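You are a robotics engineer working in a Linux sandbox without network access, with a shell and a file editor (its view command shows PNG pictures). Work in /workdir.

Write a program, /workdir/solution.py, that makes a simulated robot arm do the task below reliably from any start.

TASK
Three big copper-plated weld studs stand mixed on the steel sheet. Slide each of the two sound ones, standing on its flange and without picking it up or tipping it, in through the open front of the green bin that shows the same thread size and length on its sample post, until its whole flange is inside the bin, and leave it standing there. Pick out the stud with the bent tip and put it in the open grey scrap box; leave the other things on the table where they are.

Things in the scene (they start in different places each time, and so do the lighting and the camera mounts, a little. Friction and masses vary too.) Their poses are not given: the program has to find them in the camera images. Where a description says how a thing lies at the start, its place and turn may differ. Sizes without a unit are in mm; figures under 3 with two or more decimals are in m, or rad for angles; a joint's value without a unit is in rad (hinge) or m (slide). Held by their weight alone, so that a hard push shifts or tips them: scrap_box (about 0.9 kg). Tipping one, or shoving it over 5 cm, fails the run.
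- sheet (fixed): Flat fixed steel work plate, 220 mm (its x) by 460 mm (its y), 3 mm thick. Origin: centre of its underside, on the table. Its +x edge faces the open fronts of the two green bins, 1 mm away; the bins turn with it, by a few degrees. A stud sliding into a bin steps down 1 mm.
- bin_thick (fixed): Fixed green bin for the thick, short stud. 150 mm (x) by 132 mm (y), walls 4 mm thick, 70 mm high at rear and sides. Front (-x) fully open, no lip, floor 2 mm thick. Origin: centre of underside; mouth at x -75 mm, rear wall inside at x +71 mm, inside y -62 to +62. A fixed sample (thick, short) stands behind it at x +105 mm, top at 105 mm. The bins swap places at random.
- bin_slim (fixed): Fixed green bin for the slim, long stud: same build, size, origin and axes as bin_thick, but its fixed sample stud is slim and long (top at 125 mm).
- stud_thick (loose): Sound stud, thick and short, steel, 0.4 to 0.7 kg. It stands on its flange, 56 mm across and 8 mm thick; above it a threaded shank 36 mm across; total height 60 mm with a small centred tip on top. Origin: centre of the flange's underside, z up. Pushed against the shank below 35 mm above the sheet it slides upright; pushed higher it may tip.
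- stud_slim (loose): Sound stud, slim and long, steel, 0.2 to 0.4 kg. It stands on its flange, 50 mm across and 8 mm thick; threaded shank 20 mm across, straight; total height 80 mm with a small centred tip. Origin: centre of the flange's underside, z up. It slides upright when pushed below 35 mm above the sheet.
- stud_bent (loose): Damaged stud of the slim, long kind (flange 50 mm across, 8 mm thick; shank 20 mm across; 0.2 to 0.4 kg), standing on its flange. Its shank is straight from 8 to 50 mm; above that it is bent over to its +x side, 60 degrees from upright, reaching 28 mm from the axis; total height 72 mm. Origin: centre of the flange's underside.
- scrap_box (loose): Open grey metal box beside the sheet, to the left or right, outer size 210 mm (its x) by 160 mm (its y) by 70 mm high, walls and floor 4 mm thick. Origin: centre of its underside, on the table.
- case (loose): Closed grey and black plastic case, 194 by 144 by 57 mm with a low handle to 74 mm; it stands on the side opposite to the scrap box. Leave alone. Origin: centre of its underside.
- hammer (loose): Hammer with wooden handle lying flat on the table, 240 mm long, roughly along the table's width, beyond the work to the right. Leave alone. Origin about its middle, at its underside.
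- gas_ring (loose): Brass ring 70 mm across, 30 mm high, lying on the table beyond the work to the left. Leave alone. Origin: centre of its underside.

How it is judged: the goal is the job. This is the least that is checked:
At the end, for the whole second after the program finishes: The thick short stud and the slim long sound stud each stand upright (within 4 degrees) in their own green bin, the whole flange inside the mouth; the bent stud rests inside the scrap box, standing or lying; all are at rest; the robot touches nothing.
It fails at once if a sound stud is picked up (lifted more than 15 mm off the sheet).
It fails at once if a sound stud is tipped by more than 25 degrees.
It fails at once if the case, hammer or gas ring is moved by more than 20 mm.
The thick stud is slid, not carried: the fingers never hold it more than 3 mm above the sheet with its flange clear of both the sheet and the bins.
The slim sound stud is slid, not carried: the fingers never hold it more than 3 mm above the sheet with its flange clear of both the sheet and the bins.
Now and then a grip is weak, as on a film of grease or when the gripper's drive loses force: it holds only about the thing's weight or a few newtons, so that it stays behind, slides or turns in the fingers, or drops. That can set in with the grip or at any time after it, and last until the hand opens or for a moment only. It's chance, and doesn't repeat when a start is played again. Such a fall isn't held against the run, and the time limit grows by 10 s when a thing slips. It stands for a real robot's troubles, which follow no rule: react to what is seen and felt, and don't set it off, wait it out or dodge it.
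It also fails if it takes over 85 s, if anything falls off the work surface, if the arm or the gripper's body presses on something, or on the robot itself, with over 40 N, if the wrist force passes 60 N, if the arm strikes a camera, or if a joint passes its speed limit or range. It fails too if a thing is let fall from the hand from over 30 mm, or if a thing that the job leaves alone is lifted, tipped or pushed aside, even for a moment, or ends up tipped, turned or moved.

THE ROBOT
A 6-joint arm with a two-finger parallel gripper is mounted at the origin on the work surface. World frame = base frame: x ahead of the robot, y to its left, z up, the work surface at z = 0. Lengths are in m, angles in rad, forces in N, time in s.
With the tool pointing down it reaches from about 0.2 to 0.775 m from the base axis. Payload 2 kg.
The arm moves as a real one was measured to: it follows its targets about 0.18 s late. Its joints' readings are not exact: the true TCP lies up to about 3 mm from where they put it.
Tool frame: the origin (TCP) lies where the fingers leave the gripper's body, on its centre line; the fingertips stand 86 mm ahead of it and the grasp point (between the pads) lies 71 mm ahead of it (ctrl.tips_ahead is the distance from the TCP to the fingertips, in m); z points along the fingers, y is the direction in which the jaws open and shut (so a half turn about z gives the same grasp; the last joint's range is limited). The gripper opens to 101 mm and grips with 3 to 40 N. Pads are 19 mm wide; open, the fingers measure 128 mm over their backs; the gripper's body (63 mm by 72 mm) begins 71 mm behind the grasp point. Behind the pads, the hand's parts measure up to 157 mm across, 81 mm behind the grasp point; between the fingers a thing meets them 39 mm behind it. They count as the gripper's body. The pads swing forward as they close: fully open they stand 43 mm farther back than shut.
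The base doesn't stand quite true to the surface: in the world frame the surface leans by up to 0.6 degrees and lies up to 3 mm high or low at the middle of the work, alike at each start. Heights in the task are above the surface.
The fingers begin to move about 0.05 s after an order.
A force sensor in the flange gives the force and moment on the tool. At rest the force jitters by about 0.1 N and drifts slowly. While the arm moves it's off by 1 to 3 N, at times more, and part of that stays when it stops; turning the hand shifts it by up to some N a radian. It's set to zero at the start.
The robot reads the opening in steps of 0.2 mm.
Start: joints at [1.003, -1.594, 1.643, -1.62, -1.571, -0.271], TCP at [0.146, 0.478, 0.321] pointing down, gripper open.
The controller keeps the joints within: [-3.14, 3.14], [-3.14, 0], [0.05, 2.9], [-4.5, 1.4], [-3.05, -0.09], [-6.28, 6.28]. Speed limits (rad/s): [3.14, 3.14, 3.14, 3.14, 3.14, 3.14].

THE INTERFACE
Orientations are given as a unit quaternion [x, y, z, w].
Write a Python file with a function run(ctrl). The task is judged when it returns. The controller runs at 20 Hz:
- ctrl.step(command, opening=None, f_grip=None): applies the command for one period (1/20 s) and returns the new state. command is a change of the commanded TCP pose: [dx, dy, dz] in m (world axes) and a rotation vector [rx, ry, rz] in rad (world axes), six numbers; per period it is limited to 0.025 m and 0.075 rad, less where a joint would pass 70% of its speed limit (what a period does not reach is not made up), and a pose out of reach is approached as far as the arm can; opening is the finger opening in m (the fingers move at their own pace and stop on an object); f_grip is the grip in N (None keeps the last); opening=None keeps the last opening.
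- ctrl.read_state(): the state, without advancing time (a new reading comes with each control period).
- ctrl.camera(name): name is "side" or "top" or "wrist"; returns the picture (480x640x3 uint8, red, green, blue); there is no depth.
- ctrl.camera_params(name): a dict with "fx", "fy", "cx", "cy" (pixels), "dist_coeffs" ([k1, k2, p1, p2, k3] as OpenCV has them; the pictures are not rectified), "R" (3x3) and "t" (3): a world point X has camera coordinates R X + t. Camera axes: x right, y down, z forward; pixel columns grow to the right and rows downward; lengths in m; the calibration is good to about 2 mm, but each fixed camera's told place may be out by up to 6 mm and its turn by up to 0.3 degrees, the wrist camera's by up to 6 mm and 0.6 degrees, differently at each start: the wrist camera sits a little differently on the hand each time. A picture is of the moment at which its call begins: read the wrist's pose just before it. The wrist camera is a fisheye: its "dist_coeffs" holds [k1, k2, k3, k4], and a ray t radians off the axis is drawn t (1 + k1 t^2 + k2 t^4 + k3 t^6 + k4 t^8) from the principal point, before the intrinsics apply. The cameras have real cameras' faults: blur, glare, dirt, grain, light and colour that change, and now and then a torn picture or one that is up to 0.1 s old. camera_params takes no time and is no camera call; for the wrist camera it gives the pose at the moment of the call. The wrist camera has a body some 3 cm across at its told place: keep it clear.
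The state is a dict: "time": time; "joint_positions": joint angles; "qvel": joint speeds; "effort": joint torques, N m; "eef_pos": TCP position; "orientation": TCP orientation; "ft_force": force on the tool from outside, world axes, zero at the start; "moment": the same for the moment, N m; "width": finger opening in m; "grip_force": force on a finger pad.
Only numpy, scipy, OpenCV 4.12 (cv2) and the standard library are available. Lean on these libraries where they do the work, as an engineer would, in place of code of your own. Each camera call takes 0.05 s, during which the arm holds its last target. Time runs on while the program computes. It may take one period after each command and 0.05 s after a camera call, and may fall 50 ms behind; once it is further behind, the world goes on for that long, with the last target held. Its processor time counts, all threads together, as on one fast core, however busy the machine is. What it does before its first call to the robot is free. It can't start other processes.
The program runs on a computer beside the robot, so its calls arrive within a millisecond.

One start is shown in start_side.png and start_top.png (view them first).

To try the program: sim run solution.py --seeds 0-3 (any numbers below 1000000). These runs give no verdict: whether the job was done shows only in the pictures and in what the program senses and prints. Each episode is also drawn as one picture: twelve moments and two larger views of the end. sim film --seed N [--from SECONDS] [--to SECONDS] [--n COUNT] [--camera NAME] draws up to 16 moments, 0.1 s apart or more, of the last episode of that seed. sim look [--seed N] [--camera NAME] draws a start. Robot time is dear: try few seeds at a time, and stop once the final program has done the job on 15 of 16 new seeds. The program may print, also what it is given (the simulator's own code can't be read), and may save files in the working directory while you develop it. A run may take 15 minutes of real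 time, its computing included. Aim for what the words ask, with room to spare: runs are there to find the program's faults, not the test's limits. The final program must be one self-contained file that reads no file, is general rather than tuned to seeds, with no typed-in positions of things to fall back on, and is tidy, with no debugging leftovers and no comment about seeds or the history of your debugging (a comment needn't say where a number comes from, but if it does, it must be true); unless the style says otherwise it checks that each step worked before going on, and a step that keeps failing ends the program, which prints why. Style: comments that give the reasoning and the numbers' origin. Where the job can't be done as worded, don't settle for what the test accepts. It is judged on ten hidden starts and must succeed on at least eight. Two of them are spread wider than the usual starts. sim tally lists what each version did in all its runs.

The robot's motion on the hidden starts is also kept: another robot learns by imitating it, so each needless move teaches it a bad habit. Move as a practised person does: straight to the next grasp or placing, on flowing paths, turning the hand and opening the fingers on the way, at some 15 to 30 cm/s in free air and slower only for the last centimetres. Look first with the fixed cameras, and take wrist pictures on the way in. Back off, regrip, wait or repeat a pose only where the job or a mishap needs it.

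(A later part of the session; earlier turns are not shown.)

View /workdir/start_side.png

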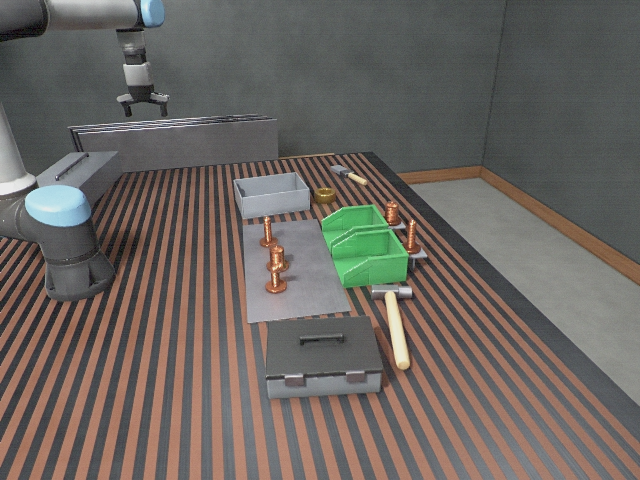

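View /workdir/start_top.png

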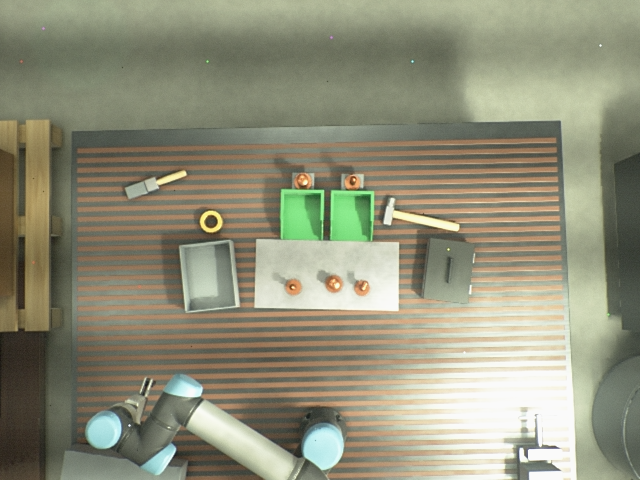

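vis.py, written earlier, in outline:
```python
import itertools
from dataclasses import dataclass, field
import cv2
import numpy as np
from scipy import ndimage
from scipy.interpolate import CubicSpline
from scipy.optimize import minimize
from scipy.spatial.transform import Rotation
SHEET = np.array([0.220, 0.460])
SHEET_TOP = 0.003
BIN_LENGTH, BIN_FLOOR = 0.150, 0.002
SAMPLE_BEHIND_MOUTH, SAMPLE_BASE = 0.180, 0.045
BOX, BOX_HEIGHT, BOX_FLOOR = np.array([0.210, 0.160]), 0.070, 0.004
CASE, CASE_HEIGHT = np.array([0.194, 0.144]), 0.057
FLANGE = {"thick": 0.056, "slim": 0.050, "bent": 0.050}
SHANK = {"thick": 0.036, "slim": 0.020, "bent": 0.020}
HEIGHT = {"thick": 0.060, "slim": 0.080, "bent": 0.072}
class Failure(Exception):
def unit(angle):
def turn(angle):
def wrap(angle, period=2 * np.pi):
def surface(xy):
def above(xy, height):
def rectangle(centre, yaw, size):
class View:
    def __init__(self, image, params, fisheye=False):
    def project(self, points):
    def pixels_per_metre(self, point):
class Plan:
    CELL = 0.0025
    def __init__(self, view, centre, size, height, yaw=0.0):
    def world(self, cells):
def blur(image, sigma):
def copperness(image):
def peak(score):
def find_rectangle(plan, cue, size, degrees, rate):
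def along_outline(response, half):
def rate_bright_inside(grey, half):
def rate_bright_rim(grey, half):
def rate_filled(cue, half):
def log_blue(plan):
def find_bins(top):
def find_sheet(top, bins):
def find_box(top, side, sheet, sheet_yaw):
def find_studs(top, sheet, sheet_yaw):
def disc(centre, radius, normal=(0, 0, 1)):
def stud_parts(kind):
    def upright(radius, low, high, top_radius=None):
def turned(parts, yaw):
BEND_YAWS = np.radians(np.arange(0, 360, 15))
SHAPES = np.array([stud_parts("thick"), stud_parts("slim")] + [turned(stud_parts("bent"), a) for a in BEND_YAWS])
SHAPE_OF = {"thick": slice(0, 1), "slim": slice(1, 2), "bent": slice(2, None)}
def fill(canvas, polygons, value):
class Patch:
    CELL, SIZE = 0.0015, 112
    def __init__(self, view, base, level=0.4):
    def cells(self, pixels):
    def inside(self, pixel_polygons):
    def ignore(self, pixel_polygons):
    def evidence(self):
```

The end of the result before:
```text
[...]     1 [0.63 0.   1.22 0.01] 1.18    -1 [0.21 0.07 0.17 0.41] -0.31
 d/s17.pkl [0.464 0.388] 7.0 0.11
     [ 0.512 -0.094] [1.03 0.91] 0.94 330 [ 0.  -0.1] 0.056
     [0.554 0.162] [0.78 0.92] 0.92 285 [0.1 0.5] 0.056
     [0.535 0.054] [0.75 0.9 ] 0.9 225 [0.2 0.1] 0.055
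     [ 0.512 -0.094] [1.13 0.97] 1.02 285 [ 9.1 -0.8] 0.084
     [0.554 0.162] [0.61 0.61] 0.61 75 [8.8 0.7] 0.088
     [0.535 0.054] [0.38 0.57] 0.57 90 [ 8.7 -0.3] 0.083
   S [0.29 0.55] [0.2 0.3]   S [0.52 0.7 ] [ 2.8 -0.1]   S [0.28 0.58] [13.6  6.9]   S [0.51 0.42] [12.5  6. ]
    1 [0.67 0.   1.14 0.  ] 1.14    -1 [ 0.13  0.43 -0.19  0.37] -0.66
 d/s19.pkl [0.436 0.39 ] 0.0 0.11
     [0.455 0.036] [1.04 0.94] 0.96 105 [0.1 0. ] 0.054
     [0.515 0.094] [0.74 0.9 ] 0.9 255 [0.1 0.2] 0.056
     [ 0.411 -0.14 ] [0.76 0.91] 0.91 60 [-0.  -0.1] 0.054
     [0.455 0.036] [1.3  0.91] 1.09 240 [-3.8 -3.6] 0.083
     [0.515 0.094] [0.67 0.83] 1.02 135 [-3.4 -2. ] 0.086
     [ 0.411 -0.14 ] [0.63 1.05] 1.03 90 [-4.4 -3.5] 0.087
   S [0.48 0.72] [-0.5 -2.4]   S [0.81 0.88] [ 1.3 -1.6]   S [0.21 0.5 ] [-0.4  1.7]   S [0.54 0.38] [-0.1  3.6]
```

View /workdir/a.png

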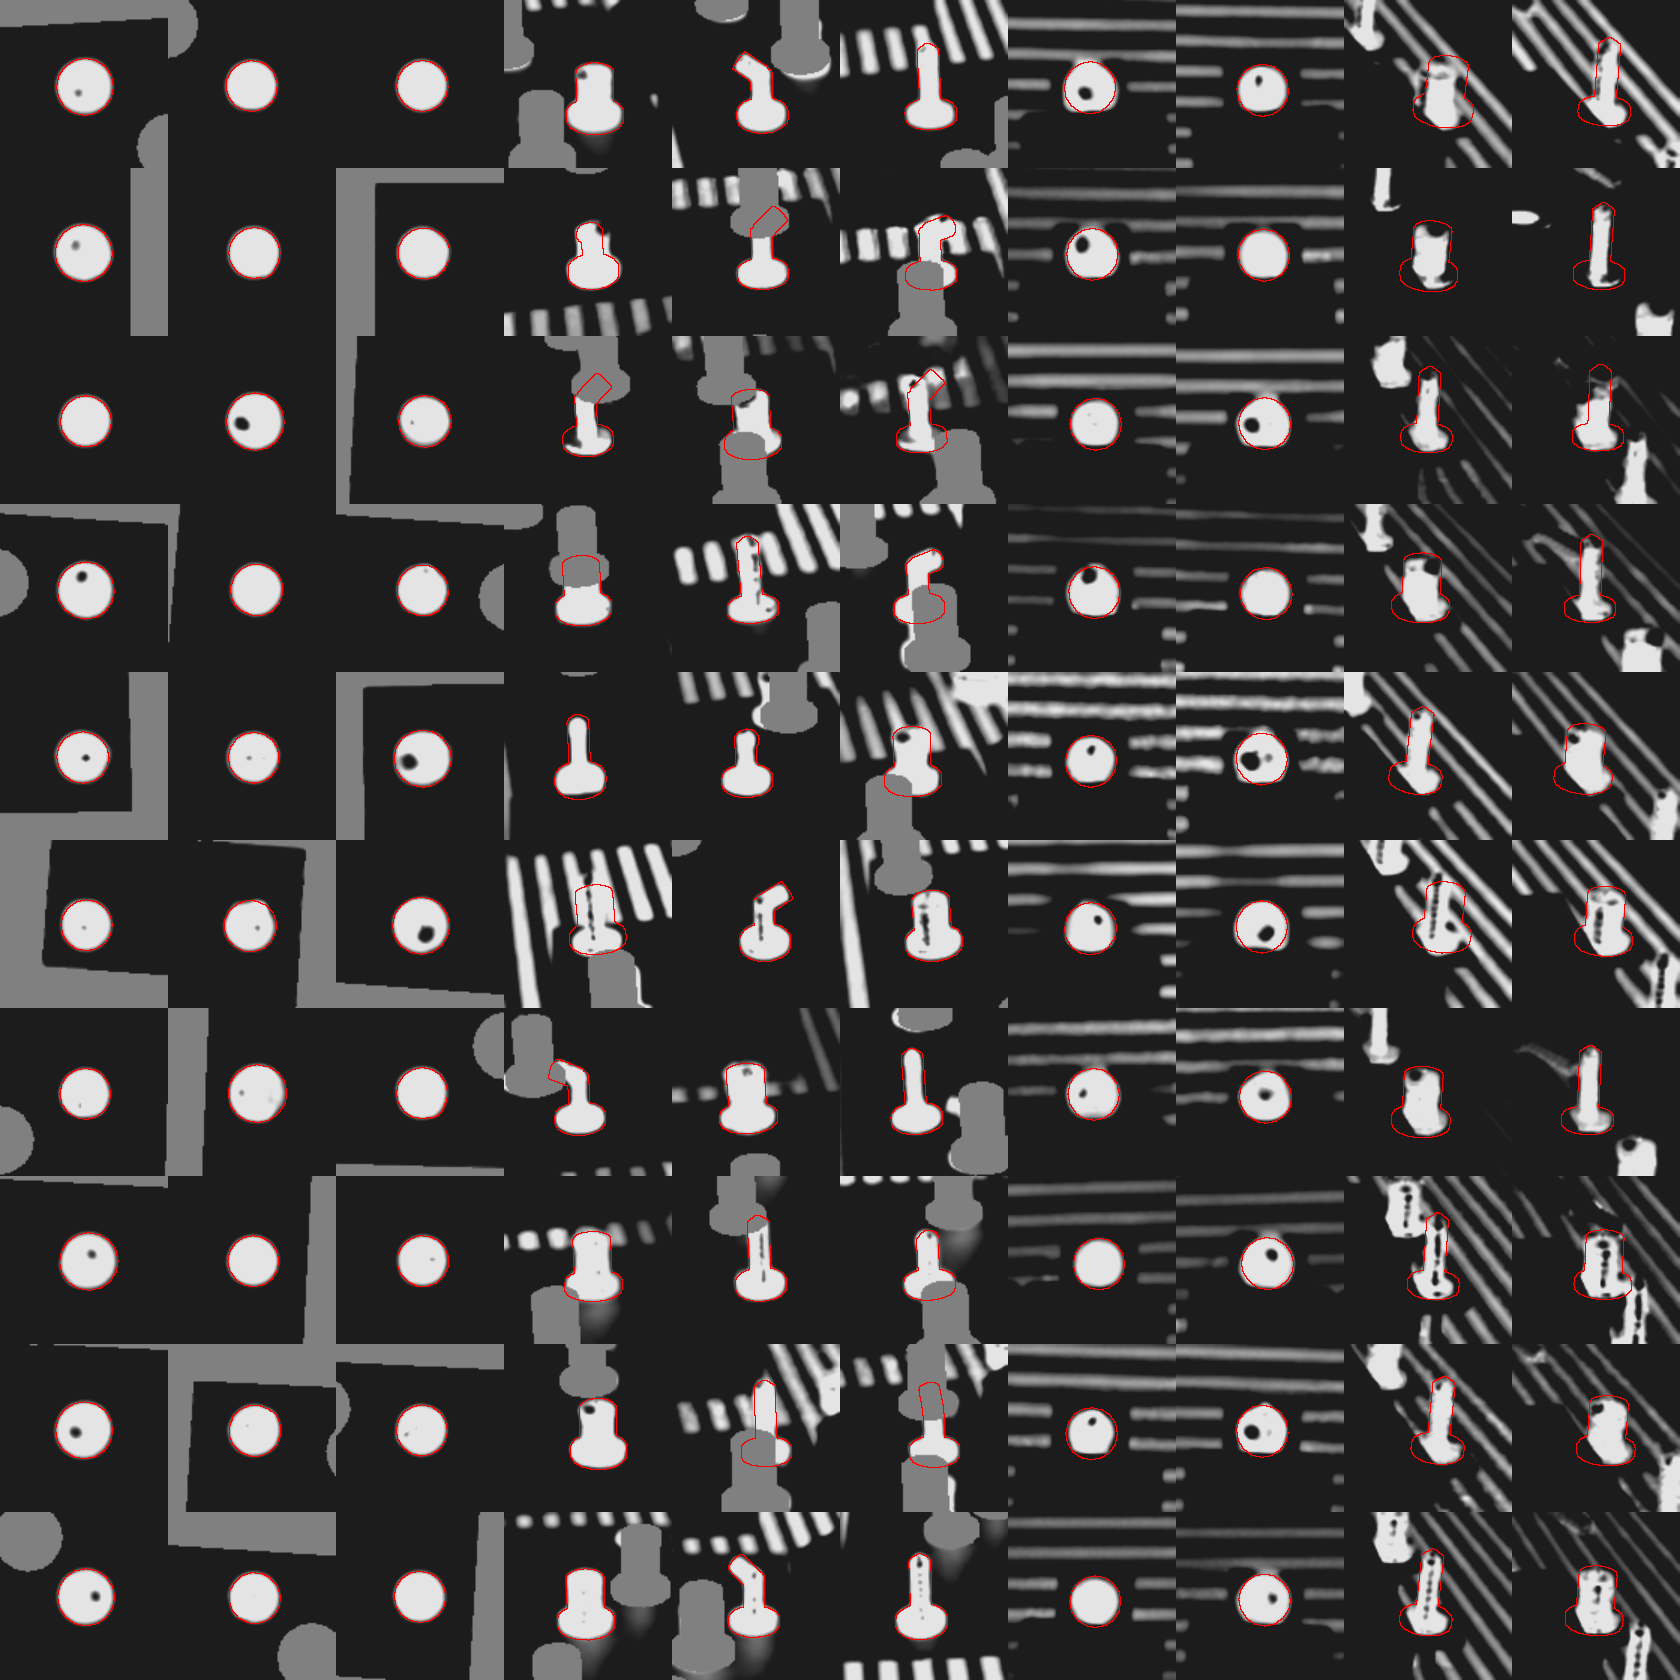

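```bash
cd /workdir; cat vis.py > ex1.py; cat >> ex1.py <<'E'

import pickle
def run(ctrl):
    tops=[ctrl.camera('top') for i in range(3)]; top=View(np.mean(tops,0),ctrl.camera_params('top'))
    b=find_bins(top); c,y=find_sheet(top,b); st=find_studs(top,c,y)
    s=ctrl.read_state(); R=Rotation.from_quat(s['orientation']).as_matrix()
    cur=np.r_[s['eef_pos'],np.arctan2(R[1,0],R[0,0])]
    out={'w':[],'st':st,'probe':[]}
    def go(p,v=.25,op=None,settle=6):
        nonlocal cur
        p=np.array(p);p0=cur.copy(); n=int(max(np.linalg.norm((p-p0)[:3])/v,abs(p[3]-p0[3])/.9)*20*1.2)+4
        for i in range(n+settle):
            u=min(1,(i+1)/n);u=u*u*(3-2*u);q=p0+(p-p0)*u;d=q-cur;s=ctrl.step([*d[:3],0,0,d[3]],opening=op);cur=q
        return s
    def pic():
        s=ctrl.read_state();P=ctrl.camera_params('wrist');out['w'].append((ctrl.camera('wrist'),P,s))
    k=int(np.argmin([np.linalg.norm(p-c) for p in st])); y0=1.57
    go([*st[k],.2,y0],op=.056,settle=10);pic();pic()
    go([*st[k],.2,y0-np.pi/2],settle=10);pic();pic()
    go([*st[k],.2,y0-np.pi],settle=10);pic();pic()
    cand=[c+turn(y)@(a,bb) for a in np.linspace(-.09,.06,7) for bb in np.linspace(-.2,.2,17)]
    cand=[p for p in cand if min(np.linalg.norm(p-q) for q in st)>.075]
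    for tgt in ((-.09,.2),(.06,.1),(.06,-.1),(-.09,-.2)):
        p=min(cand,key=lambda p:np.linalg.norm(p-c-turn(y)@tgt))
        go([*p,.19,cur[3]],op=0,settle=0); s=go([*p,.097,cur[3]],settle=8); f0=s['ft_force'][2]; log=[]
        for i in range(80):
            s=ctrl.step([0,0,-.0002,0,0,0]);cur[2]-=.0002; log.append((s['eef_pos'][2],s['ft_force'][2]-f0))
            if log[-1][1]>4:break
        z=[l[0] for l in log if l[1]>1]
        print('\nprobe',p.round(3),'table z mm',round((z[0]-.0862-.003)*1000,2) if z else None,np.round([l[1] for l in log[-5:]],1),end='')
        go([*p,.19,cur[3]],settle=0)
    pickle.dump(out,open('d/e_%d.pkl'%int(c[0]*1e5),'wb'))
E
sim run ex1.py --seeds 20-23; ls d
```

```text
seed 20: ran (30.6 s, 0.05 s of it while the program computed)
  peaks (forces smoothed over 0.04 s; joint_speed as a share of its limit): {'wrist_N': 15.19, 'joint_speed': 0.33}
  printed:
    
    probe [0.36  0.087] table z mm 1.59 [-0.1  0.2  0.2  0.7 10.4]
    probe [ 0.511 -0.012] table z mm 0.92 [-0.2 -0.2 -0.2 -0.2  4.5]
    probe [ 0.463 -0.237] table z mm -0.06 [-0.4 -0.6 -0.5 -0.7  5.1]
    probe [ 0.364 -0.313] table z mm -0.31 [0.5 0.2 0.3 0.4 5.1]
seed 21: ran (30.15 s)
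  peaks (forces smoothed over 0.04 s; joint_speed as a share of its limit): {'wrist_N': 9.44, 'joint_speed': 0.33}
  printed:
    
    probe [0.434 0.103] table z mm 1.52 [-0.3 -0.2 -0.2 -0.1  5.7]
    probe [ 0.577 -0.007] table z mm 0.87 [ 0.3 -0.2  0.2  2.7  6.1]
    probe [ 0.564 -0.206] table z mm -0.04 [0.1 0.  0.  0.2 4.8]
    probe [ 0.408 -0.297] table z mm -0.28 [-0.2 -0.1  0.1 -0.3  5.2]
seed 22: ran (28.35 s)
  peaks (forces smoothed over 0.04 s; joint_speed as a share of its limit): {'wrist_N': 14.28, 'joint_speed': 0.33}
  printed:
    
    probe [0.509 0.205] table z mm 1.79 [-0.1 -0.1 -0.1  0.3  5.9]
    probe [0.536 0.106] table z mm 1.37 [ 0.2 -0.  -0.   0.3  5.5]
    probe [ 0.541 -0.094] table z mm 0.52 [ 0.   0.5  0.1 -0.1  4.3]
    probe [ 0.394 -0.198] table z mm 0.29 [ 0.4  0.4  0.4  2.7 10.4]
seed 23: ran (28.2 s)
  peaks (forces smoothed over 0.04 s; joint_speed as a share of its limit): {'wrist_N': 17.66, 'joint_speed': 0.33}
  printed:
    
    probe [0.368 0.332] table z mm 2.48 [ 0.2 -0.1 -0.2  3.7  8.5]
    probe [0.508 0.172] table z mm 1.7 [0.3 0.  0.2 3.9 8.1]
    probe [ 0.494 -0.028] table z mm 0.89 [0.2 0.  0.1 0.2 4.4]
    probe [ 0.341 -0.067] table z mm 0.98 [ 0.4  0.  -0.   0.8 12.2]
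seed 20 drawn, picture: /workdir/pics/film_26_20.png
seed 21 drawn, picture: /workdir/pics/film_26_21.png
seed 22 drawn, picture: /workdir/pics/film_26_22.png
seed 23 drawn, picture: /workdir/pics/film_26_23.png
4 run
e_44426.pkl
e_45184.pkl
e_47856.pkl
e_51067.pkl
s1.pkl
s11.pkl
s13.pkl
s15.pkl
s17.pkl
s19.pkl
s3.pkl
s5.pkl
s7.pkl
s9.pkl
```

```bash
cd /workdir; cat > t4.py <<'E'
import pickle,glob,time,re
from vis import *
import vis
P=np.array([[.36,.087,1.59],[.511,-.012,.92],[.463,-.237,-.06],[.364,-.313,-.31],[.434,.103,1.52],[.577,-.007,.87],[.564,-.206,-.04],[.408,-.297,-.28],[.509,.205,1.79],[.536,.106,1.37],[.541,-.094,.52],[.394,-.198,.29],[.368,.332,2.48],[.508,.172,1.7],[.494,-.028,.89],[.341,-.067,.98]])
A=np.c_[np.ones(16),P[:,0]-.47,P[:,1]];k=np.linalg.lstsq(A,P[:,2],rcond=None)[0];print(k,np.abs(A@k-P[:,2]).max())
vis.surface=lambda xy:0.0011+(np.asarray(xy)-(.47,0))@(-.0011,.0044)
L=[]
for f in sorted(glob.glob('d/e_*')):
    d=pickle.load(open(f,'rb')); r=[]
    for im,p,s in d['w']:
        v=View(im,p,True); xy=s['eef_pos'][:2].copy()
        for it in range(2):
            pa=Patch(v,above(xy,.003)); sc,sh=pa.match(SHAPES,.02 if it==0 else .004); xy=xy+sh[sc.argmax()]
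        r.append(xy)
    r=np.array(r); true=(r[:2].mean(0)+r[4:].mean(0))/2
    errs=[]
    for (im,p,s),q in zip(d['w'],r):
        R=Rotation.from_quat(s['orientation']).as_matrix(); errs.append((R.T@np.r_[q-true,0])[:2]*1000)
    print(f,sc.argmax(),sc.max().round(2),np.round(errs[::2],1).tolist(),((true-s['eef_pos'][:2])*1000).round(1),s['width'])
    im,p,s=d['w'][0]; v=View(im,p,True); R=Rotation.from_quat(s['orientation']).as_matrix()
    g=np.sqrt(im/np.percentile(im,98)).clip(0,1)*255; g=cv2.resize(g.astype('u1'),None,fx=2,fy=2,interpolation=cv2.INTER_CUBIC)
    for sy in (1,-1):
        pts=np.array([(x,sy*y,z) for x in(-.0095,.0095) for y in(.028,.0415) for z in(.047,.0766)])-np.r_[errs[0]/1000*0+errs[0]/1000*-1,0]
        px=v.project(s['eef_pos']+pts@R.T)*2+.5
        for q in px: cv2.circle(g,tuple(q.round().astype(int).tolist()),2,(255,255,0),-1)
    L.append(g[300:900,200:1100,::-1])
cv2.imwrite('a.png',np.vstack([np.hstack(L[:2]),np.hstack(L[2:])]))
E
python3 t4.py
```

View /workdir/a.png

```text
[ 1.00118089 -1.28821006  4.36024086] 0.10477614839389415
d/e_44426.pkl 24 0.83 [[-2.5, 2.5], [-1.9, 3.1], [-2.5, 2.5]] [-4.5  2.6] 0.056026000000000006
d/e_45184.pkl 0 1.0 [[0.3, 0.9], [0.1, 0.7], [0.2, 0.9]] [0.3 8.4] 0.056026000000000006
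d/e_47856.pkl 17 0.5 [[0.5, 1.3], [0.6, 3.2], [0.6, 1.4]] [4.1 1.4] 0.056026000000000006
d/e_51067.pkl 1 0.56 [[3.0, 2.1], [3.0, 2.9], [3.0, 2.0]] [-10.8  -6.5] 0.056026000000000006
```

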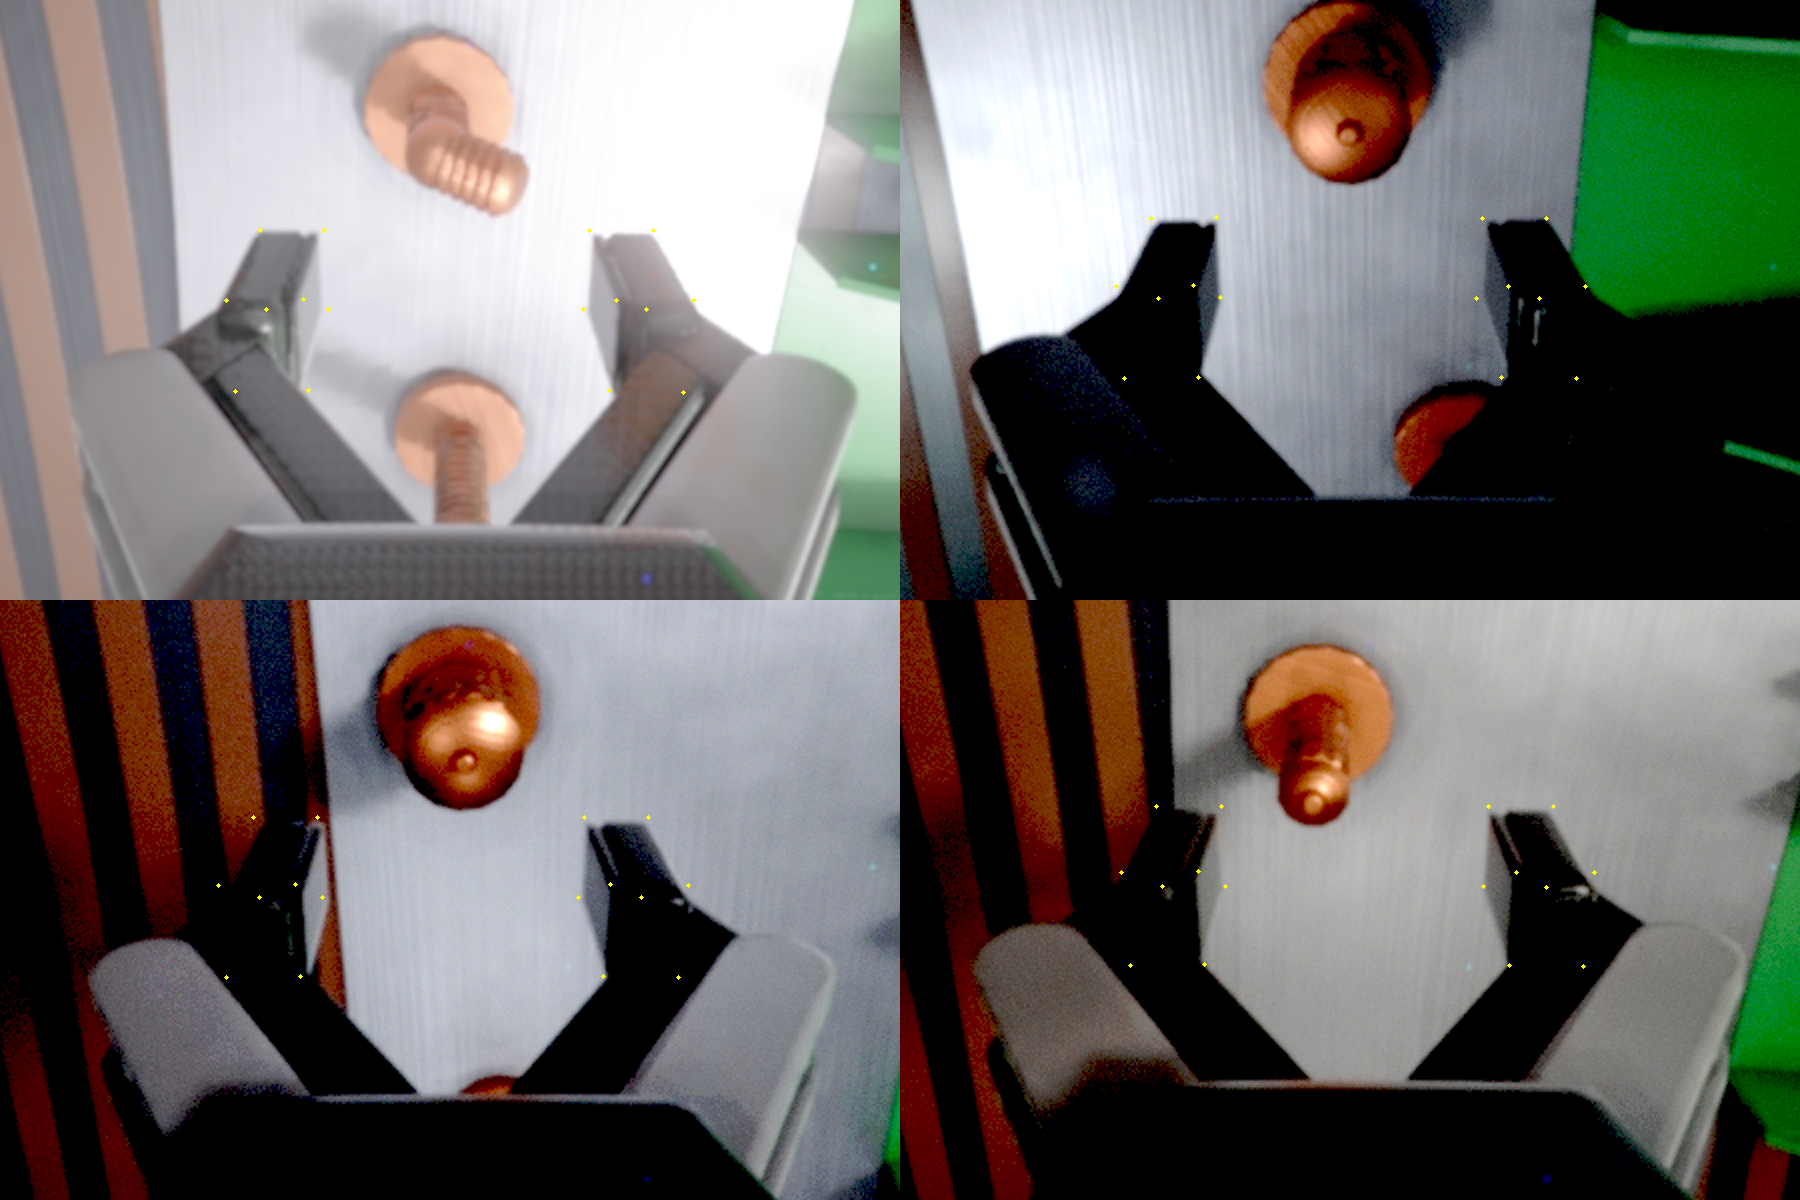

